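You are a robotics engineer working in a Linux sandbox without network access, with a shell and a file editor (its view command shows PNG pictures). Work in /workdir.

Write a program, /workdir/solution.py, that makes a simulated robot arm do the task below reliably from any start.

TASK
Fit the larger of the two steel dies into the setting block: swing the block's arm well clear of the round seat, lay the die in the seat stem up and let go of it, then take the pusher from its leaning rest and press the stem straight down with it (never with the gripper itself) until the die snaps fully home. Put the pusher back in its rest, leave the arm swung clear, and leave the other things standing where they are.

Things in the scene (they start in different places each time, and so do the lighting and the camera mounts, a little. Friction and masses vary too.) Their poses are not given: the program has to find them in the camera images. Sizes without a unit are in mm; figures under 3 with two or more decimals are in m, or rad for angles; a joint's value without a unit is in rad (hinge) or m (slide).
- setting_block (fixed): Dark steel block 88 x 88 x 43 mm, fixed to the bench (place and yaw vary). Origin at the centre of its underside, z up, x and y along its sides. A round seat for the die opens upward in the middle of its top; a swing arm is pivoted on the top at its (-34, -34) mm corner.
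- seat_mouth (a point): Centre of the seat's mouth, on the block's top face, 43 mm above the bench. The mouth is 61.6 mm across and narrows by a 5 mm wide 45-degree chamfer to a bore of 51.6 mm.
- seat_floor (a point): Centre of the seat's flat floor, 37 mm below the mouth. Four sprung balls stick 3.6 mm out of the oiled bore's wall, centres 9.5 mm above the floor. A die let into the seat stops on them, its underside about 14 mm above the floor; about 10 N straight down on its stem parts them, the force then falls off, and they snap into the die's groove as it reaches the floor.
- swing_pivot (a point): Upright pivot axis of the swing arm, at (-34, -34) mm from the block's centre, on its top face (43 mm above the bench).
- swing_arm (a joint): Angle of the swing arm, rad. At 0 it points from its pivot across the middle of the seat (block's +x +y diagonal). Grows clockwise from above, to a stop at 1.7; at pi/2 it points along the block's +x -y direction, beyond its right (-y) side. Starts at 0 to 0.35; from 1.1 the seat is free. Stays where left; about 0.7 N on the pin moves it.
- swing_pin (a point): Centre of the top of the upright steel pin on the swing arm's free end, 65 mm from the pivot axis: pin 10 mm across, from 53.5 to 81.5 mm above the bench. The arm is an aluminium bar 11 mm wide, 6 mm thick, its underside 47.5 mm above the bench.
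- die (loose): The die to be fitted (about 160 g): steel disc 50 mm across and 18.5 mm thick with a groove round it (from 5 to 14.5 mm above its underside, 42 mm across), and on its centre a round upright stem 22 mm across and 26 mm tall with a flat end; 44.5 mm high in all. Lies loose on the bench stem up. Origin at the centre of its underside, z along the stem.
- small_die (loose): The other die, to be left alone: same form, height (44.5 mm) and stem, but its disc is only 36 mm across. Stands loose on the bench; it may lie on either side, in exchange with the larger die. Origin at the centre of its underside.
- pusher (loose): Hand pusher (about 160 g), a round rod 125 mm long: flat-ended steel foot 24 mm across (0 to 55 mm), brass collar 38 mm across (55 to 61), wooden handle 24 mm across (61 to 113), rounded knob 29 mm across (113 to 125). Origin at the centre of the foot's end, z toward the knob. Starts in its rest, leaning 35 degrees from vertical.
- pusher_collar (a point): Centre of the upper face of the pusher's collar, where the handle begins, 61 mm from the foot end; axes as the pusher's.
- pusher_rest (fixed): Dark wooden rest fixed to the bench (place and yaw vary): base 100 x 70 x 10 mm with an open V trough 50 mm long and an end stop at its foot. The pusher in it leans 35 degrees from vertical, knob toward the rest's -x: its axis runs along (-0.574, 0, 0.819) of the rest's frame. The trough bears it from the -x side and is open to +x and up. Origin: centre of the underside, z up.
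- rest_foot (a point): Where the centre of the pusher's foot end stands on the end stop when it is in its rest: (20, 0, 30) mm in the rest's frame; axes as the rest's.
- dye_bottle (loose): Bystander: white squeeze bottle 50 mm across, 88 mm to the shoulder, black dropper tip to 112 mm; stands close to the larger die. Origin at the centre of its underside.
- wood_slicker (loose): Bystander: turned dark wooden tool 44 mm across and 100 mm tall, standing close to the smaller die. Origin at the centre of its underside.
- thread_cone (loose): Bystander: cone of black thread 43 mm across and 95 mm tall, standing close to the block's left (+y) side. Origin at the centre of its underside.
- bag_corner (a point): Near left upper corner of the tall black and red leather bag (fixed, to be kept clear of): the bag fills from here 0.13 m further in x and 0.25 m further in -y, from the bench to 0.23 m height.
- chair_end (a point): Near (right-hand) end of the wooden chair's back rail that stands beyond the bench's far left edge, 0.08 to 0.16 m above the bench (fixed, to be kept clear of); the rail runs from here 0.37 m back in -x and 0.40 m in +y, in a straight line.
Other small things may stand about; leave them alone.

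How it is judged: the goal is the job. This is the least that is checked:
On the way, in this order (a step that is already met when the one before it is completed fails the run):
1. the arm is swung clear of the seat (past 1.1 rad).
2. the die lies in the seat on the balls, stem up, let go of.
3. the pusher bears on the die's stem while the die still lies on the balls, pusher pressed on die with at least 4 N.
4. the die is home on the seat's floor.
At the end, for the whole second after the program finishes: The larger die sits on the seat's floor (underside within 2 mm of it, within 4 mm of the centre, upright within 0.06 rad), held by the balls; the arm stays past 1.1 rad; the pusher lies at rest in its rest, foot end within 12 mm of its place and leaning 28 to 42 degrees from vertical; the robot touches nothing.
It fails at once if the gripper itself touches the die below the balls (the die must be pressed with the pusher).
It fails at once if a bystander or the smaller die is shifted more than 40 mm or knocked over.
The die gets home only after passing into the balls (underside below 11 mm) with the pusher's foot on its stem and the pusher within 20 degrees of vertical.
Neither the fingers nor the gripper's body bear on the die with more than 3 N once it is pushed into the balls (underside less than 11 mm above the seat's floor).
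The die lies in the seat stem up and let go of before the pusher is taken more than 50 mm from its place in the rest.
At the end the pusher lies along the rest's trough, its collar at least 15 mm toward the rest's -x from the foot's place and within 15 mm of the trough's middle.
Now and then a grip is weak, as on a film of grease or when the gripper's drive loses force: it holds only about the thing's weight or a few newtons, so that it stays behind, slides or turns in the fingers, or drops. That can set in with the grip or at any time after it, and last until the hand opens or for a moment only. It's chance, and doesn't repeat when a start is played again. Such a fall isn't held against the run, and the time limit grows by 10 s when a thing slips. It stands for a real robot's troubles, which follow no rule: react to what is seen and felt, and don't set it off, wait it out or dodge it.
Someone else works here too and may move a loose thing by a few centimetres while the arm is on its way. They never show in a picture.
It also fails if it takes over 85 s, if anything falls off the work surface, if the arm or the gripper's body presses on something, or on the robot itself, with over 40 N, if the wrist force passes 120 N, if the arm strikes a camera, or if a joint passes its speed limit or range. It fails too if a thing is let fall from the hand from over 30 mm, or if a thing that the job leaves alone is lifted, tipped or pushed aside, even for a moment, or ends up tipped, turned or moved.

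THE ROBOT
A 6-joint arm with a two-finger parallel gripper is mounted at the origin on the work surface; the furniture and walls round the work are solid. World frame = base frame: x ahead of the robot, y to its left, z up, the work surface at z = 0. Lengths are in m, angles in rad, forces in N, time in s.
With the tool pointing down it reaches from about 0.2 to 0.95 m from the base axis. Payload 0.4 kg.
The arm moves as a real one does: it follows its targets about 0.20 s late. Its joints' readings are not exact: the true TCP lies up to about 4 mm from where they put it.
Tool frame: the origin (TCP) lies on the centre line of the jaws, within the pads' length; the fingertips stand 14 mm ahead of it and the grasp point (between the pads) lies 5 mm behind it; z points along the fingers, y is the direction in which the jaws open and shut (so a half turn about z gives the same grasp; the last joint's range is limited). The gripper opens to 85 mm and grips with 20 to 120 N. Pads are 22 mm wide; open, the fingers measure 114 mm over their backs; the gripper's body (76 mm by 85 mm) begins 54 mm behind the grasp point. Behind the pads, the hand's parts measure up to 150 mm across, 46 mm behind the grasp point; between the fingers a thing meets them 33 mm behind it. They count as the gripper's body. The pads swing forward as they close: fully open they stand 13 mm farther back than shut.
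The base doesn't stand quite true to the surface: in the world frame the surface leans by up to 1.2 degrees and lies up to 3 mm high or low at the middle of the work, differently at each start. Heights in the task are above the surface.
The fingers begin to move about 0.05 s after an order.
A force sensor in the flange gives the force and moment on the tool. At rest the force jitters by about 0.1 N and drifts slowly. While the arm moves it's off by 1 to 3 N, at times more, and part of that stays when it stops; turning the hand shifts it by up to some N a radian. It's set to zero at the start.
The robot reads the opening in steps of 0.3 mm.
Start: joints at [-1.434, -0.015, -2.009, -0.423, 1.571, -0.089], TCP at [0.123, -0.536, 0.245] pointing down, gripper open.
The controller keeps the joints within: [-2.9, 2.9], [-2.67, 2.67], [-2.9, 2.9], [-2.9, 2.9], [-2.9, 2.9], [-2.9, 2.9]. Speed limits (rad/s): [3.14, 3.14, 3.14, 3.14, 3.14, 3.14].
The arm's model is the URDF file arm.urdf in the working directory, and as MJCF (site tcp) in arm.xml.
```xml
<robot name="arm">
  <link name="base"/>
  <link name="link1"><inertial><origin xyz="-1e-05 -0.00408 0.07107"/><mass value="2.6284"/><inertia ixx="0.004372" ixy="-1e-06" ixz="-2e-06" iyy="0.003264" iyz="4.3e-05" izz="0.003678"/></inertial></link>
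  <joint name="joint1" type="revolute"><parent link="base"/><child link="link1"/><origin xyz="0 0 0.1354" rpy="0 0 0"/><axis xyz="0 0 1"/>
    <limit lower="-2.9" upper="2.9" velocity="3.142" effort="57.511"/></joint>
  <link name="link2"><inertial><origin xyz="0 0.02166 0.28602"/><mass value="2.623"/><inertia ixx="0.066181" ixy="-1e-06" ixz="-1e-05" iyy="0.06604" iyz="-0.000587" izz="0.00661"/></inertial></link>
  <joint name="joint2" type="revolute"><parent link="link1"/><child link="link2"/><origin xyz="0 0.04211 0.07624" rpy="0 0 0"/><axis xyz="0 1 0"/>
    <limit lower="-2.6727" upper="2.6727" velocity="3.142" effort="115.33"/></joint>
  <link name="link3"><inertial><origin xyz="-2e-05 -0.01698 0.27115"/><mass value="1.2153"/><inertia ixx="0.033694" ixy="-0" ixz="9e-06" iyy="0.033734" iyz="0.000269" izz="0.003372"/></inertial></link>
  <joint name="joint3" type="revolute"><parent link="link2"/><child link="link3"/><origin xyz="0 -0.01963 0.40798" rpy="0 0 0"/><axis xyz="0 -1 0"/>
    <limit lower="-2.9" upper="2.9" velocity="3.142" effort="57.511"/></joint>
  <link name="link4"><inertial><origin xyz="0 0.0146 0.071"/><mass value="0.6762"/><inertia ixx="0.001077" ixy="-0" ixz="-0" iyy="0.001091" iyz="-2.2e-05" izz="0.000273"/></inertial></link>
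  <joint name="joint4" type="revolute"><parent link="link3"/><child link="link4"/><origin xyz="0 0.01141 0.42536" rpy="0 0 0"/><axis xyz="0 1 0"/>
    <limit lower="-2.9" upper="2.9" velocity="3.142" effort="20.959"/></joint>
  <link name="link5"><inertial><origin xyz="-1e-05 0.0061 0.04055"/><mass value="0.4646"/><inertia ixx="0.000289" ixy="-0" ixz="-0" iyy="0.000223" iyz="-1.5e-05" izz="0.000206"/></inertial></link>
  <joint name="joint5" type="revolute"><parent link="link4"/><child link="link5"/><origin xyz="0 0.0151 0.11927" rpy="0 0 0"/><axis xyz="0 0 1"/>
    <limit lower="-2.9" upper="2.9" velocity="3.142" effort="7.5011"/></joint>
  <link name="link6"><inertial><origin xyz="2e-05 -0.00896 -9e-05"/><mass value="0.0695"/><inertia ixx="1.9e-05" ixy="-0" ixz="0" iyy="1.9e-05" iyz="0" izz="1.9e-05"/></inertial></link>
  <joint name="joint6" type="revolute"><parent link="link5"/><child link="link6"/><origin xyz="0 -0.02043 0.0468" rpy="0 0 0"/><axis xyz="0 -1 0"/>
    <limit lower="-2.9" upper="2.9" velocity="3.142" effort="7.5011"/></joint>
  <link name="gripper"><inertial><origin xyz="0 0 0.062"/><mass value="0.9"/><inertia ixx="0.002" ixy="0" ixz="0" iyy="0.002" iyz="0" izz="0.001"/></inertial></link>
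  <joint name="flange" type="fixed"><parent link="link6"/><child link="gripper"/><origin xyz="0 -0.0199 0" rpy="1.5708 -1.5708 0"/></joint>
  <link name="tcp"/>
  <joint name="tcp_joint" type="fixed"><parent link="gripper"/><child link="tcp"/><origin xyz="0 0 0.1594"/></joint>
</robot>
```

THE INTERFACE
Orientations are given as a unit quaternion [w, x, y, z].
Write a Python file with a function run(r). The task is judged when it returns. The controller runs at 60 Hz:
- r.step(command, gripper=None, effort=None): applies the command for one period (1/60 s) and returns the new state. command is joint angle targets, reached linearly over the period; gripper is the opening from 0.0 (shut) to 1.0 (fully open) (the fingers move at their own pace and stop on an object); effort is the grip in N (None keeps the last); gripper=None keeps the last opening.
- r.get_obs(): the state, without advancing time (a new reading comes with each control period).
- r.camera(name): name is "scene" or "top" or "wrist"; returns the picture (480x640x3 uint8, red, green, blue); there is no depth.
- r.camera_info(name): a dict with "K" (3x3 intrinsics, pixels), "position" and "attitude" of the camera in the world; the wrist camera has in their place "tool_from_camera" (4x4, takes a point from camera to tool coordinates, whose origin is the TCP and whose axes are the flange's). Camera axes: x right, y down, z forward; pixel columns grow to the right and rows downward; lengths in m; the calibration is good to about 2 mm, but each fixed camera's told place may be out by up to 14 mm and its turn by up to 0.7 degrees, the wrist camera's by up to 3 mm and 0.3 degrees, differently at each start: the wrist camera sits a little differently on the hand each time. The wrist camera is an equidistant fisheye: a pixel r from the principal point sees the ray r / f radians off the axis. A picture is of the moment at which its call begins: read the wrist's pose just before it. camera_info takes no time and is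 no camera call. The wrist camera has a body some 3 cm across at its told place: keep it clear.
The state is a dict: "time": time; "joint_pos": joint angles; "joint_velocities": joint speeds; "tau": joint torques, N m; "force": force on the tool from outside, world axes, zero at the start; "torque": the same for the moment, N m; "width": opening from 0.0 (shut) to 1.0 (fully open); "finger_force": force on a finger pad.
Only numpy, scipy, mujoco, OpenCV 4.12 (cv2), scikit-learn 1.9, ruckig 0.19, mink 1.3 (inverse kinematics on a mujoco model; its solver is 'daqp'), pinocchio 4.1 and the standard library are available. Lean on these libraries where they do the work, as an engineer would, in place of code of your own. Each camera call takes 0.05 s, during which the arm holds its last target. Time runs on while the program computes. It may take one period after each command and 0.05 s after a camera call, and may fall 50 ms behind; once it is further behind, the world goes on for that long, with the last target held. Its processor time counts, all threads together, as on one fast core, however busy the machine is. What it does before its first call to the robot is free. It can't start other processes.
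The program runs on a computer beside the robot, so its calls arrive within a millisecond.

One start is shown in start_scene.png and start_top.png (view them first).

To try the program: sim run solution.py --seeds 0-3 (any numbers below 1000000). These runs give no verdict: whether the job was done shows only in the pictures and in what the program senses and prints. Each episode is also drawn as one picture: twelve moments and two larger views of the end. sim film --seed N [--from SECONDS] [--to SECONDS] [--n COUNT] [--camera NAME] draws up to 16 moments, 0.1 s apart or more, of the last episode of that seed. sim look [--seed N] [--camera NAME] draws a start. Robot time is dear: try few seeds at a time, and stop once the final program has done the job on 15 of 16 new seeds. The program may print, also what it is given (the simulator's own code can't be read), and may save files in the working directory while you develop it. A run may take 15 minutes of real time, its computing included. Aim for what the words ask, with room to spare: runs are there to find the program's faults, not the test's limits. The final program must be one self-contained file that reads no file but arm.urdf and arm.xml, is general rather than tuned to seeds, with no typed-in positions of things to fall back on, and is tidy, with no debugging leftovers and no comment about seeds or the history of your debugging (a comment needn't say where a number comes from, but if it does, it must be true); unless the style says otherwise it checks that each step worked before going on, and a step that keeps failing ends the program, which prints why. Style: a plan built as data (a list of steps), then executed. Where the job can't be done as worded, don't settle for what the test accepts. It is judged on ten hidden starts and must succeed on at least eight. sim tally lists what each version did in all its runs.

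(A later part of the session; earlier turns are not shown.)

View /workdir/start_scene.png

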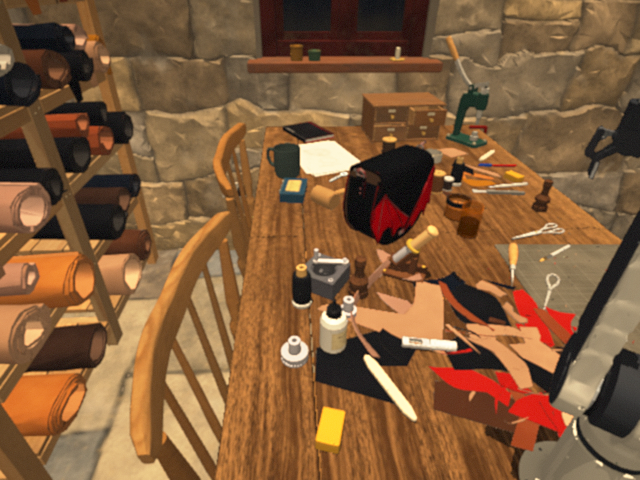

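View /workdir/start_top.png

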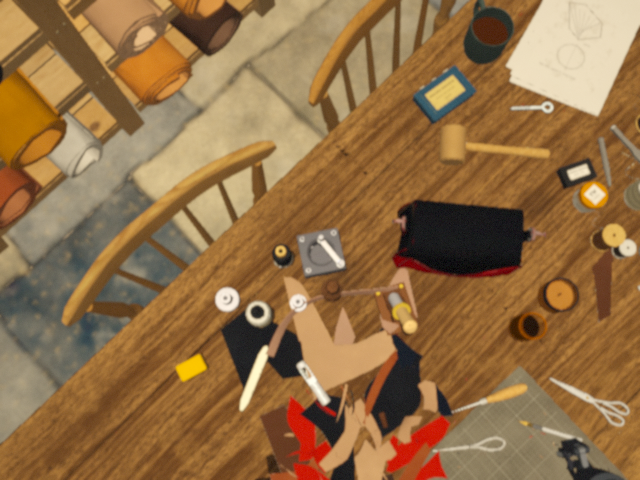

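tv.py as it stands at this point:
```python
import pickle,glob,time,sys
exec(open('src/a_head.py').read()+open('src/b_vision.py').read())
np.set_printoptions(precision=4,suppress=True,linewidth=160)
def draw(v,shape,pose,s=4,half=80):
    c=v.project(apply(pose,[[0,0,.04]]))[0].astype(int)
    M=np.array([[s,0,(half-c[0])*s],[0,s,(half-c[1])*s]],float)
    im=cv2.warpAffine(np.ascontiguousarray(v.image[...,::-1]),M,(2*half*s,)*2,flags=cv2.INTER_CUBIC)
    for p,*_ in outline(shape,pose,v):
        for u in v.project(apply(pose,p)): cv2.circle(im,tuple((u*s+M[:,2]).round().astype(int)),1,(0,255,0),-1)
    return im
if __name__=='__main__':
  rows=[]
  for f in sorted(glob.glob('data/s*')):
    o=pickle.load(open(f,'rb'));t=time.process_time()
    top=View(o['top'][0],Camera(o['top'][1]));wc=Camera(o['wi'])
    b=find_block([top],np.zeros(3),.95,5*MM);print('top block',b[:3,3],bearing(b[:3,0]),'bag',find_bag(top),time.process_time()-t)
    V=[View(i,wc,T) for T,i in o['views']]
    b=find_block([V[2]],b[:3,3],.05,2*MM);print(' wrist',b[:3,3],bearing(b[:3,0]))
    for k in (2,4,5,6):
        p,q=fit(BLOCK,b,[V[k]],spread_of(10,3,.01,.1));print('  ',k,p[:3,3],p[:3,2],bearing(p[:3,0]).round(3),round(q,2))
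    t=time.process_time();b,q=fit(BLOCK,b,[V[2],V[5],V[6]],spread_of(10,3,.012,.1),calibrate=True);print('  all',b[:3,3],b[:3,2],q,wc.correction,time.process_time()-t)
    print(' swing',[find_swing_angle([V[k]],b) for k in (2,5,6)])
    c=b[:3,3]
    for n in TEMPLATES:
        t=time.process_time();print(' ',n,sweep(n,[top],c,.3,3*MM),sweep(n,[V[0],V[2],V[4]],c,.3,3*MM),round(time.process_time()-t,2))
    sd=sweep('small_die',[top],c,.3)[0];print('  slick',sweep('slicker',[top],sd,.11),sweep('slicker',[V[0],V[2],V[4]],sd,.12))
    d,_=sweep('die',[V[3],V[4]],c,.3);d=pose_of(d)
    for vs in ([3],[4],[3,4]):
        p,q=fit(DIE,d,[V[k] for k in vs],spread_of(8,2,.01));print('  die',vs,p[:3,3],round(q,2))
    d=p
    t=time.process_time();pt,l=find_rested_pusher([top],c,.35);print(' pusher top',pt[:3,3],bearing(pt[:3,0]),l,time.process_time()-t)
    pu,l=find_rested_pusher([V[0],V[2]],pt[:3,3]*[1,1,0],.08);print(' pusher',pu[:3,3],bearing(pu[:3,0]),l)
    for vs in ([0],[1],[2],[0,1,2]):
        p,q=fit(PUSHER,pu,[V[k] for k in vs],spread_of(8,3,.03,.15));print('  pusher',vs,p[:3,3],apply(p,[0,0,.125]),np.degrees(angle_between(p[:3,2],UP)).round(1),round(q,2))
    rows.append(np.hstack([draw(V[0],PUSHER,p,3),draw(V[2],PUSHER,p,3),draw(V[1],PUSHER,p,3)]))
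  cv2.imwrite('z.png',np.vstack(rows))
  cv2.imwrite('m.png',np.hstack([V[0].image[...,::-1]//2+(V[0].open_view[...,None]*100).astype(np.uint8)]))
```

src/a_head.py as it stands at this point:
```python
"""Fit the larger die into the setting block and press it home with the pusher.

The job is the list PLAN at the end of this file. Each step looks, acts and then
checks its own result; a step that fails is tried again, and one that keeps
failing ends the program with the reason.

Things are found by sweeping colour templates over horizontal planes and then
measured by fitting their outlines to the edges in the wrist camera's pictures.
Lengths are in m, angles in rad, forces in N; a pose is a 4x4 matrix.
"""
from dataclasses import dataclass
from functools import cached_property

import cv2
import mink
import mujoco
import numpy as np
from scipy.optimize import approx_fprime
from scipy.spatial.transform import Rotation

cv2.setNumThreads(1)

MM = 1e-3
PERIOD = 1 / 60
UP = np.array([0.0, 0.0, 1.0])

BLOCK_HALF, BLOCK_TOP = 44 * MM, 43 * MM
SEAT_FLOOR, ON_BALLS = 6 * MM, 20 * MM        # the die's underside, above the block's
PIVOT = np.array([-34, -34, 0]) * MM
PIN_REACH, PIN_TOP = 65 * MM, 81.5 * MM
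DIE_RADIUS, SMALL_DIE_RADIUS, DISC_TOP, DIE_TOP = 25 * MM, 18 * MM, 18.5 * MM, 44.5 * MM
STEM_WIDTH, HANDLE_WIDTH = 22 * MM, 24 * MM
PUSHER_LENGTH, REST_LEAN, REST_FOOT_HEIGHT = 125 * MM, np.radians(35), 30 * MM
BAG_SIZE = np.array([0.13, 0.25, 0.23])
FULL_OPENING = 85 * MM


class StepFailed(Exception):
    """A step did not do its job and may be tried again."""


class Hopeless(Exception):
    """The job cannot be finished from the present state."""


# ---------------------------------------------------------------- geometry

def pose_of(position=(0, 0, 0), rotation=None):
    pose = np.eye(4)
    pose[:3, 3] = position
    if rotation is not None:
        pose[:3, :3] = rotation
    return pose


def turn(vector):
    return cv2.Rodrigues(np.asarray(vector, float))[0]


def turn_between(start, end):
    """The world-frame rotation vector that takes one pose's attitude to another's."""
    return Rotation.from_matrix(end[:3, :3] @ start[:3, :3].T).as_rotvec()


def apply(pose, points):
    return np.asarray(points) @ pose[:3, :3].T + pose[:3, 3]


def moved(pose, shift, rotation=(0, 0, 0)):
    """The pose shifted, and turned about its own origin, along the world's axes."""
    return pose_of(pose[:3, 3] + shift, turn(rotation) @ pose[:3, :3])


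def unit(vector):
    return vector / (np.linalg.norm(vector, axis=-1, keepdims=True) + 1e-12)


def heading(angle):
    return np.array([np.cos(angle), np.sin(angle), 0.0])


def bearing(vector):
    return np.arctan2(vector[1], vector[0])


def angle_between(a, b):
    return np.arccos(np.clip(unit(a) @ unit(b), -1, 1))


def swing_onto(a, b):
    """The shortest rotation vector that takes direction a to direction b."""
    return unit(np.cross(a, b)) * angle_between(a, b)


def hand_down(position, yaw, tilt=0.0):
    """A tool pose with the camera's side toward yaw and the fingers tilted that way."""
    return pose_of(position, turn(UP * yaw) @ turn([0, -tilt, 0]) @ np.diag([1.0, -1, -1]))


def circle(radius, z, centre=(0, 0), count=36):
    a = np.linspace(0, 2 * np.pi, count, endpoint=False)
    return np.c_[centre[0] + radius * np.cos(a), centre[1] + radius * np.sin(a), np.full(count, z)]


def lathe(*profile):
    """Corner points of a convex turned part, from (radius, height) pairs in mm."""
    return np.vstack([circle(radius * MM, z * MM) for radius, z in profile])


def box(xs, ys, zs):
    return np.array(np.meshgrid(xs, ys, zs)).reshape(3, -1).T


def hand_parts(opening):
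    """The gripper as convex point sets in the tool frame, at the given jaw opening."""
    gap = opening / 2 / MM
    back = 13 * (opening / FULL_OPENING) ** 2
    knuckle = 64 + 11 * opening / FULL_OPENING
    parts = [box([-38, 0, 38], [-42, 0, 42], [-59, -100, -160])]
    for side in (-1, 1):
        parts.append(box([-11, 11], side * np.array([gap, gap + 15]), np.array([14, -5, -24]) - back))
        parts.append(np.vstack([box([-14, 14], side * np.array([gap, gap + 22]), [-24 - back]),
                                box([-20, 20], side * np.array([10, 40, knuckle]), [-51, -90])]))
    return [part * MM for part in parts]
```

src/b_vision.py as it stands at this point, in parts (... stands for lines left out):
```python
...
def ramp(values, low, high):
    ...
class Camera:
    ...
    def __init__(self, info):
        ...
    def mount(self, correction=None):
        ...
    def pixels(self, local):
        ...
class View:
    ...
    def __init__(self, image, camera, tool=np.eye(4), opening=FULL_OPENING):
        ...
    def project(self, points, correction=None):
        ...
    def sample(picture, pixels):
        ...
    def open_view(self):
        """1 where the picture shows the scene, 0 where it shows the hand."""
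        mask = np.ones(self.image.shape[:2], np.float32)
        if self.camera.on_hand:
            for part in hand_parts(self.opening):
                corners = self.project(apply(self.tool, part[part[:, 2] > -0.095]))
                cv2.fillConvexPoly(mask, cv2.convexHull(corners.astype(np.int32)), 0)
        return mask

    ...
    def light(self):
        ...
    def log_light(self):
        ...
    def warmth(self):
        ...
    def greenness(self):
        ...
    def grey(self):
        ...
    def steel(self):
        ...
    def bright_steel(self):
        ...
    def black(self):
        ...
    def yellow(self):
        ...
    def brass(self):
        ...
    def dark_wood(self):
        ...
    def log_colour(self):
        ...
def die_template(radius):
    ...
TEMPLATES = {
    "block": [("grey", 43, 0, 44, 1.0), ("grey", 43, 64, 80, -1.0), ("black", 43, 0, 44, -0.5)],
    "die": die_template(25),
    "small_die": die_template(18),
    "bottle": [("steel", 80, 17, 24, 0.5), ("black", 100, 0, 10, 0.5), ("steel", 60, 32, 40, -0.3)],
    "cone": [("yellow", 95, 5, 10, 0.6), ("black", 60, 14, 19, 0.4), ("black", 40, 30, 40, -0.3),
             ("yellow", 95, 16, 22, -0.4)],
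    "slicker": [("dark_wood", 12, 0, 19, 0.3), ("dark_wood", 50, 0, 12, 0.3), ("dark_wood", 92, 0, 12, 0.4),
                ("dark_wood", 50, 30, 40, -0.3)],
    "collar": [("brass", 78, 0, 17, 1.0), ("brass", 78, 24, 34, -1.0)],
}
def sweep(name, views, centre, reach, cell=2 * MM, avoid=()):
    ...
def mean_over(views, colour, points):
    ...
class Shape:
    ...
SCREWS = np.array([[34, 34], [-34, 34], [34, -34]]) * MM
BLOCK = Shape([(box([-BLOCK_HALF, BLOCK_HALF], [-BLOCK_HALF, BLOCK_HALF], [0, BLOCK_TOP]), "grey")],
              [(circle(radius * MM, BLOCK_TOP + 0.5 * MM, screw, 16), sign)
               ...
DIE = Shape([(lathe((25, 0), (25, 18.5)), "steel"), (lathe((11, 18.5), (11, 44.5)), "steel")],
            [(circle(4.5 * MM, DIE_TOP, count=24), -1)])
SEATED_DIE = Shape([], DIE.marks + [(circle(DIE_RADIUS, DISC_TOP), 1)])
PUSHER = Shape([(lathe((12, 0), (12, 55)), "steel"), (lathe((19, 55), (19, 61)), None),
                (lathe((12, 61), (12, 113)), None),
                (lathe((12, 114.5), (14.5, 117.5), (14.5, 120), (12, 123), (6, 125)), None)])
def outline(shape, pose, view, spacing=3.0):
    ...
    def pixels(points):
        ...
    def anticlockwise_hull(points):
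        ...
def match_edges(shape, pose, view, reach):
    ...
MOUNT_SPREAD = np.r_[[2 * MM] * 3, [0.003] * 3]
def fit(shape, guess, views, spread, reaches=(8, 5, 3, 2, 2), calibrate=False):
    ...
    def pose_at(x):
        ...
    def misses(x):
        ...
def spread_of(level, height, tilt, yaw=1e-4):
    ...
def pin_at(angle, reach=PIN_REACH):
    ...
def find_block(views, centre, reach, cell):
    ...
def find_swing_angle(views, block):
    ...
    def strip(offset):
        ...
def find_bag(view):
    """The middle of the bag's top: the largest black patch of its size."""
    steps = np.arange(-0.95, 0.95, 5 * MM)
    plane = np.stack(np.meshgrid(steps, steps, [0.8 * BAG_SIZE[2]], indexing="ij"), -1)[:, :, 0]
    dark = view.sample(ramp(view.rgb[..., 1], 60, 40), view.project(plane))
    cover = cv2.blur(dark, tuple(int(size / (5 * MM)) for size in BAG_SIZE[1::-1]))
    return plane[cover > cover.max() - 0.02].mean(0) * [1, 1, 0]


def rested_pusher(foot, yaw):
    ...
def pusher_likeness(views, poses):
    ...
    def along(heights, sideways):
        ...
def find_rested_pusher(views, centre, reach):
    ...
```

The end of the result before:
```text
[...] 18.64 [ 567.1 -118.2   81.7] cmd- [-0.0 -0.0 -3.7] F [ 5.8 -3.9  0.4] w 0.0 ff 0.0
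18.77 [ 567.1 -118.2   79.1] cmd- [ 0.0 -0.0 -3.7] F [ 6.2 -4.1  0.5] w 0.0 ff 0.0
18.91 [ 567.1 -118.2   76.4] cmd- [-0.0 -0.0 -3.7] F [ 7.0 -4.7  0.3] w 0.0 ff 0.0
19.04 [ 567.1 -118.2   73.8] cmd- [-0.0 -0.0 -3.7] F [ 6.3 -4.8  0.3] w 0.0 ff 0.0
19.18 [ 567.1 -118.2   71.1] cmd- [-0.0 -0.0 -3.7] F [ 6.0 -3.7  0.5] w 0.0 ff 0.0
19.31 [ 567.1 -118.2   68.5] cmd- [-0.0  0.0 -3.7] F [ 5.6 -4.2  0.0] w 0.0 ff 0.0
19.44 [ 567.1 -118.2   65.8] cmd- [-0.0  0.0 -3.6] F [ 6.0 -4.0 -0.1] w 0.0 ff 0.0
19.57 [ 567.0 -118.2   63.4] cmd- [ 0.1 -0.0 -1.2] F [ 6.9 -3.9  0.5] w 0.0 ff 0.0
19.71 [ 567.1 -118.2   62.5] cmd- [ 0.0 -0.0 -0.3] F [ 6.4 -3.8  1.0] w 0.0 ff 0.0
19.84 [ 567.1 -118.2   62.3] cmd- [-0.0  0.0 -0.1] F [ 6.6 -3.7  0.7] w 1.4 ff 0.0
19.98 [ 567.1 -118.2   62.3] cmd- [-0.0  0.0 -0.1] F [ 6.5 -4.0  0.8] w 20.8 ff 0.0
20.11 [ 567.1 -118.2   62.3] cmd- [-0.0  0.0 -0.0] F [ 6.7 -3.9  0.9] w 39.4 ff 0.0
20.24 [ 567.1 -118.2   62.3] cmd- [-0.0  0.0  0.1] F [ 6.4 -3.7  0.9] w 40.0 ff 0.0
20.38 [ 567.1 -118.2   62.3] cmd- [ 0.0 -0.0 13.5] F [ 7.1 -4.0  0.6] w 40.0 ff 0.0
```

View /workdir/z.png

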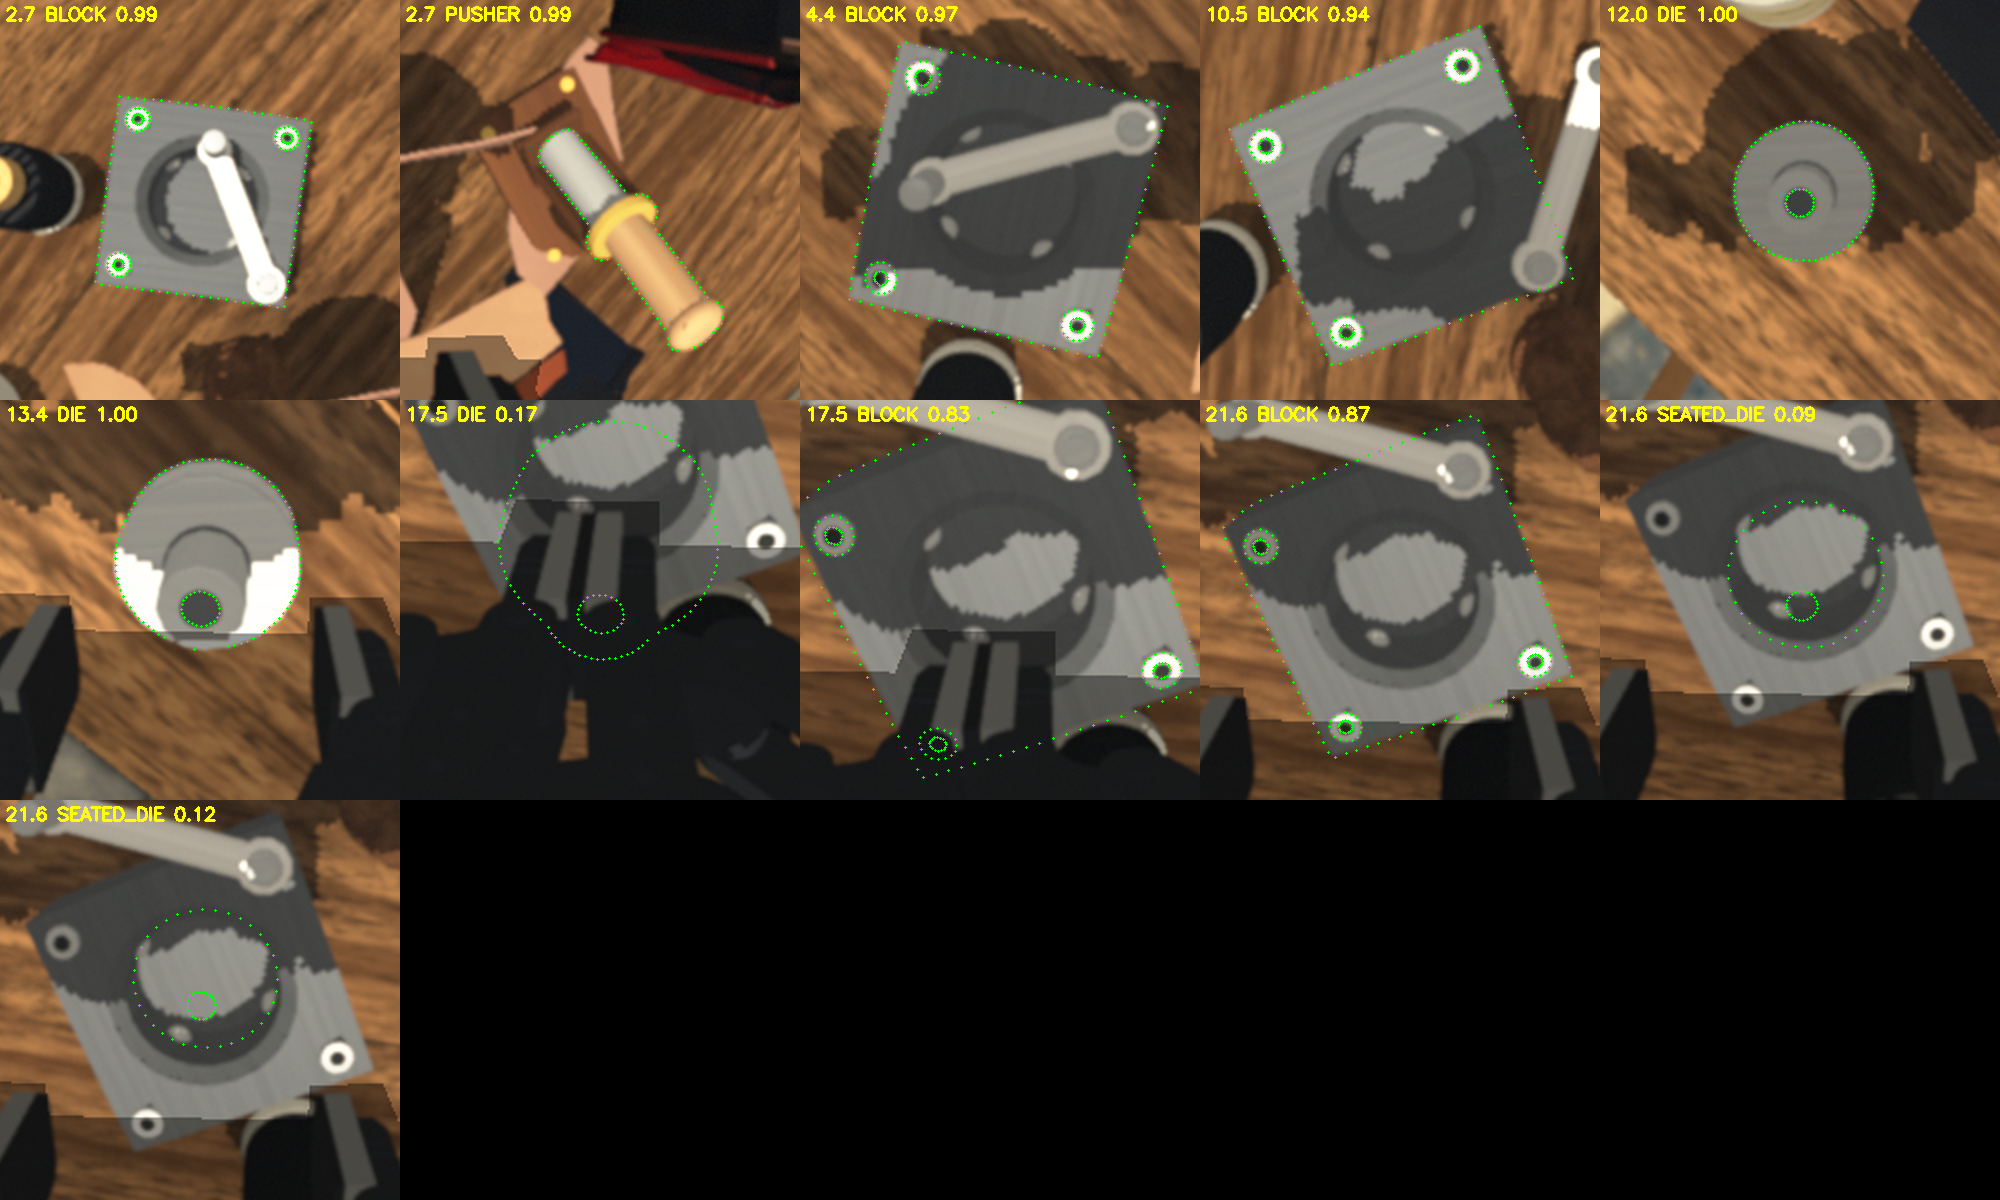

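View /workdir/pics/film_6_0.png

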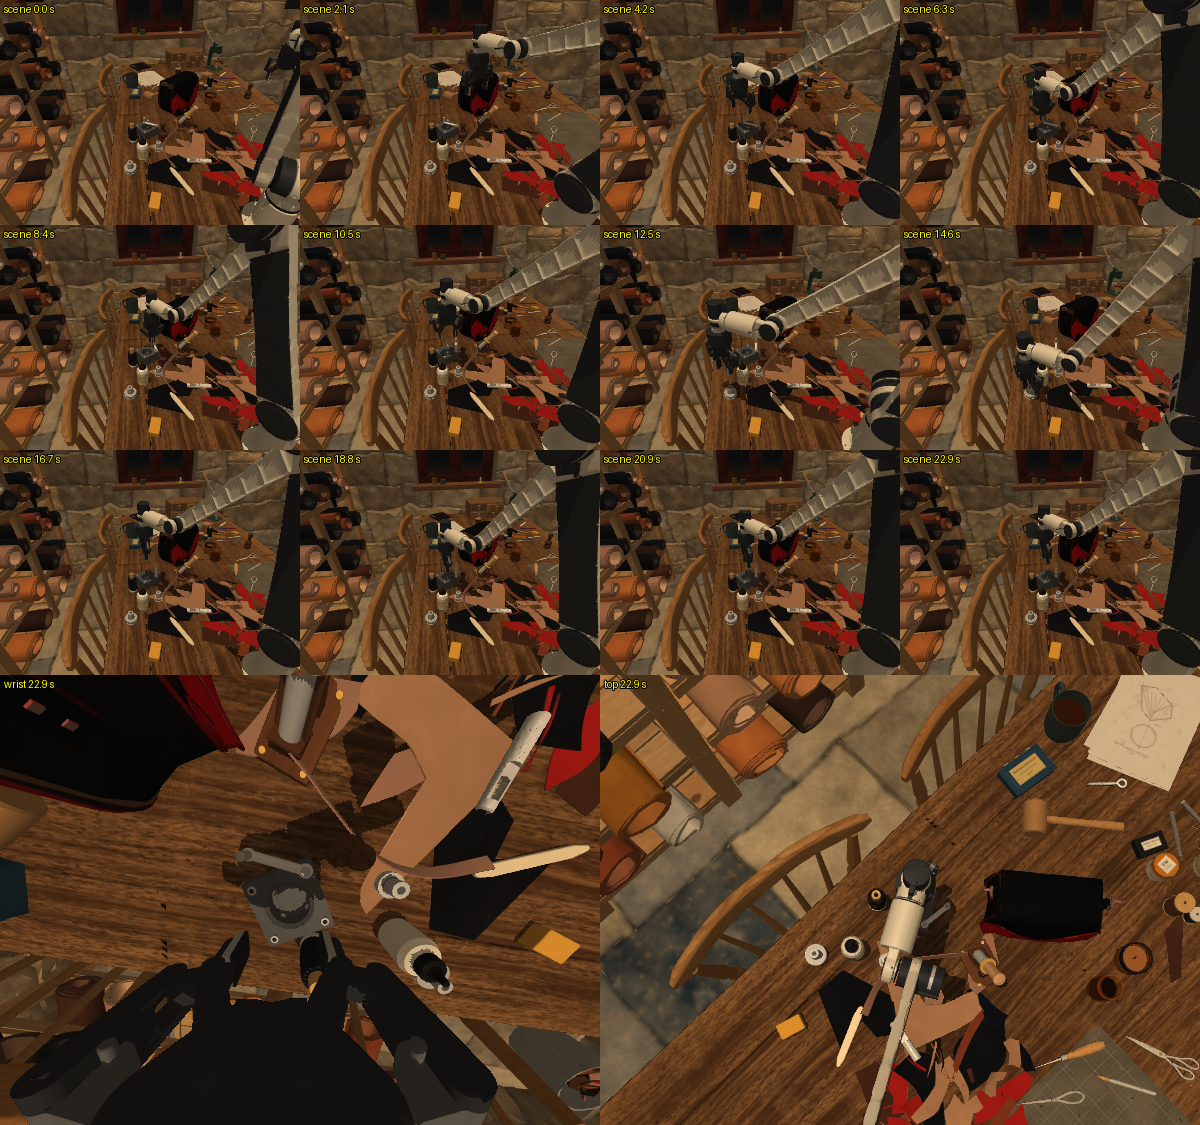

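```bash
cd /workdir; python - <<'E'
s=open('src/a_head.py').read()
i=s.index('def hand_parts')
s=s[:i]+'''def finger_parts(opening):
    """The palm, pads and finger links as convex point sets in the tool frame."""
    gap = opening / 2 / MM
    back = 13 * (opening / FULL_OPENING) ** 2
    knuckle = 64 + 11 * opening / FULL_OPENING
    parts = [box([-16, 16], [-40, 40], [-59, -90])]
    for side in (-1, 1):
        parts.append(box([-11, 11], side * np.array([gap, gap + 15]), np.array([14, -5, -24]) - back))
        parts.append(np.vstack([box([-14, 14], side * np.array([gap, gap + 22]), [-24 - back]),
                                box([-19, 19], side * np.array([gap / 2 + 10, 45, knuckle]), [-51]),
                                box([-19, 19], side * np.array([10, knuckle]), [-90])]))
    return [part * MM for part in parts]


def hand_cloud(opening, camera):
    """Points all over the gripper and the wrist camera's body, in the tool frame."""
    parts = finger_parts(opening) + [box([-38, 0, 38], [-42, 0, 42], [-59, -110, -160]) * MM,
                                     camera + box([-16, 16], [-16, 16], [-16, 16]) * MM]
    between = [share * part[:, None] + (1 - share) * part for part in parts for share in (0.5, 0.75)]
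    points = np.vstack([points.reshape(-1, 3) for points in between])
    return points[np.unique(np.round(points / (6 * MM)), axis=0, return_index=True)[1]]


'''
open('src/a_head.py','w').write(s)
s=open('src/b_vision.py').read()
s=s.replace('''in hand_parts(self.opening):
                corners = self.project(apply(self.tool, part[part[:, 2] > -0.095]))''','''in finger_parts(self.opening):
                corners = self.project(apply(self.tool, part))''')
s=s.replace("[0.8 * BAG_SIZE[2]]","[0.9 * BAG_SIZE[2]]").replace("ramp(view.rgb[..., 1], 60, 40)","ramp(view.rgb[..., 0], 85, 65) * ramp(view.warmth, 0.35, 0.25)")
open('src/b_vision.py','w').write(s)
E
cat > tt.py <<'E'
from tv import *
o=pickle.load(open('data/s333787.pkl','rb'));rows=[]
fs=sorted(glob.glob('pics/look_*.png'),key=lambda f:int(f[10:-4]));fs.pop(6)
for f in fs:
    top=View(cv2.imread(f)[...,::-1],Camera(o['top'][1]))
    b=find_block([top],np.zeros(3),.9,5*MM);c=b[:3,3]
    col=np.median(top.sample(top.rgb, top.project(apply(b, circle(38 * MM, BLOCK_TOP)))), axis=0)
    top.camera.white=(col/col.mean()*(col.mean()/120)).astype(np.float32);top=View(top.image,top.camera)
    seen={};sc=[];im=top.image[...,::-1].copy()
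    for name, near, reach in (("bottle", "block", 0.3), ("die", "bottle", 0.13), ("small_die", "block", 0.33),("cone", "block", 0.14), ("slicker", "small_die", 0.11)):
        taken = [(c, 0.055)] + [(point, 0.035) for point in seen.values()]
        seen[name], score = sweep(name, [top], seen.get(near, c), reach, 3 * MM, taken);sc.append(score)
        cv2.putText(im,name[:2],tuple(top.project(seen[name][None]+UP*.05)[0].astype(int)),0,.4,(0,255,0))
    p,l=find_rested_pusher([top],c,.33);bag=find_bag(top)
    cv2.line(im,*[tuple(x) for x in top.project(apply(p,[[0,0,0],[0,0,.125]])).astype(int)],(255,0,0))
    cv2.polylines(im,[top.project(bag+box([-.065,.065],[-.125,.125],[.23])[[0,1,3,2]]).astype(np.int32)],True,(255,255,0))
    print(f[10:-4],col.round(),np.round(sc,2),round(l,2),bag[:2],(c-bag)[:2],round(bearing(b[:3,0]),2),[round(np.linalg.norm(seen[a]-seen.get(k,c))*1e3) for a,k in(('die','bottle'),('die','slicker'),('cone','b'),('bottle','b'),('slicker','b'),('die','b'))])
    rows.append(im[170:370,180:560])
cv2.imwrite('m.png',np.vstack([np.hstack(rows[i:i+5]) for i in range(0,25,5)]))
R=pickle.load(open('rec/333787.pkl','rb'));cam=Camera(R['info']['wrist']);ims=[]
for n,ob,im in [R['pics'][k] for k in (1,5,6)]:
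    v=View(im,cam,opening=ob['width']*.085);i=np.clip(im[...,::-1]*1.0+(1-v.open_view[...,None])*[60,0,0],0,255)**.7*5.2;ims.append(i.astype(np.uint8))
cv2.imwrite('z.png',np.hstack(ims));print(len(hand_cloud(.05,np.zeros(3))))
E
python tt.py
```

View /workdir/m.png

View /workdir/z.png

```text
1 [142. 142. 129.] [0.9  0.9  0.82 0.83 0.51] 0.89 [ 0.5844 -0.3525] [0.0106 0.3125] 0.26 [84, 99, 91, 160, 183, 140]
2 [130. 126. 118.] [0.87 0.9  0.89 0.82 0.4 ] 0.93 [ 0.5795 -0.3575] [-0.0095  0.2625] -0.16 [78, 77, 83, 131, 155, 110]
3 [135. 132. 124.] [0.95 0.99 0.95 0.82 0.28] 0.94 [ 0.5743 -0.3631] [-0.0143  0.2531] 0.05 [76, 259, 83, 164, 119, 239]
4 [146. 146. 128.] [0.99 0.96 0.8  0.82 0.63] 0.89 [ 0.5494 -0.3525] [0.0306 0.2825] -0.21 [85, 241, 75, 179, 165, 264]
5 [145. 138. 125.] [0.96 0.87 0.74 0.78 0.38] 0.94 [ 0.5633 -0.3544] [0.0267 0.2944] -0.1 [79, 241, 75, 204, 153, 223]
6 [158. 147. 143.] [0.93 0.73 0.83 0.71 0.  ] 0.88 [ 0.5723 -0.3506] [0.0177 0.2656] -0.1 [77, 271, 82, 136, 339, 137]
8 [138. 133. 120.] [0.94 0.95 0.92 0.79 0.05] 0.94 [ 0.5725 -0.335 ] [0.0325 0.255 ] -0.16 [78, 232, 89, 223, 135, 280]
9 [121. 114. 109.] [0.94 0.95 0.93 0.82 0.24] 0.96 [ 0.5405 -0.365 ] [-0.0105  0.28  ] -0.26 [81, 235, 82, 112, 95, 192]
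10 [143. 141. 134.] [0.94 0.93 0.96 0.81 0.42] 0.85 [ 0.555  -0.3475] [0.005  0.3025] -0.21 [79, 155, 89, 120, 196, 102]
11 [147. 142. 135.] [0.95 0.96 0.93 0.71 0.  ] 0.92 [ 0.585  -0.3725] [0.03   0.3075] -0.1 [81, 279, 82, 132, 196, 212]
12 [115. 110.  98.] [0.95 0.98 0.96 0.86 0.36] 0.93 [ 0.5495 -0.3625] [0.0255 0.2725] 0.16 [84, 104, 79, 147, 181, 148]
13 [156. 150. 134.] [0.98 0.79 0.57 0.7  0.01] 0.95 [ 0.5704 -0.3731] [0.0146 0.3031] -0.21 [79, 244, 92, 203, 124, 246]
14 [144. 135. 125.] [0.93 0.88 0.91 0.8  0.15] 0.9 [ 0.5705 -0.3625] [0.0145 0.2675] -0.05 [76, 151, 80, 159, 240, 117]
15 [139. 132. 120.] [0.96 0.95 0.91 0.76 0.02] 0.95 [ 0.5825 -0.3675] [0.0275 0.2575] -0.05 [89, 270, 83, 140, 376, 165]
16 [132. 127. 116.] [0.92 0.96 0.94 0.82 0.24] 0.93 [ 0.5671 -0.3646] [0.0029 0.2846] -0.21 [87, 140, 76, 149, 148, 128]
17 [134. 129. 114.] [0.92 0.96 0.95 0.77 0.06] 0.87 [ 0.565 -0.35 ] [-0.   0.3] -0.21 [79, 98, 82, 133, 161, 106]
18 [136. 135. 120.] [0.93 0.9  0.84 0.83 0.2 ] 0.87 [ 0.5685 -0.3437] [-0.0035  0.2737] 0.0 [79, 78, 77, 113, 185, 118]
19 [138. 130. 124.] [0.94 0.93 0.83 0.71 0.02] 0.94 [ 0.5402 -0.3442] [0.0348 0.2842] -0.21 [78, 254, 71, 135, 107, 213]
20 [153. 148. 136.] [0.83 0.77 0.85 0.87 0.53] 0.94 [ 0.5435 -0.3587] [0.0065 0.2537] 0.05 [77, 118, 83, 158, 189, 122]
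21 [123. 117. 111.] [0.87 0.93 0.92 0.78 0.21] 0.96 [ 0.5631 -0.3375] [0.0319 0.2825] -0.21 [82, 104, 90, 136, 181, 135]
22 [159. 152. 145.] [0.98 0.8  0.7  0.69 0.27] 0.92 [ 0.5755 -0.3735] [0.0045 0.2735] 0.0 [83, 255, 80, 168, 77, 250]
23 [121. 115. 103.] [0.92 0.95 0.92 0.76 0.01] 0.91 [ 0.5668 -0.3445] [-0.0068  0.2395] -0.1 [87, 260, 83, 243, 126, 286]
24 [136. 133. 128.] [0.91 0.94 0.92 0.84 0.12] 0.91 [ 0.56   -0.3516] [0.01   0.2566] 0.1 [84, 134, 87, 137, 189, 141]
25 [135. 130. 120.] [0.93 0.96 0.94 0.84 0.3 ] 0.94 [ 0.57 -0.34] [0.03 0.26] -0.1 [84, 91, 85, 155, 139, 125]
26 [131. 131. 126.] [0.96 0.97 0.9  0.78 0.43] 0.96 [ 0.5695 -0.341 ] [0.0255 0.306 ] -0.21 [85, 285, 86, 176, 136, 245]
27 [135. 129. 115.] [0.95 0.98 0.97 0.84 0.4 ] 0.95 [ 0.5455 -0.361 ] [-0.0155  0.276 ] -0.1 [87, 216, 80, 202, 77, 227]
1533
```

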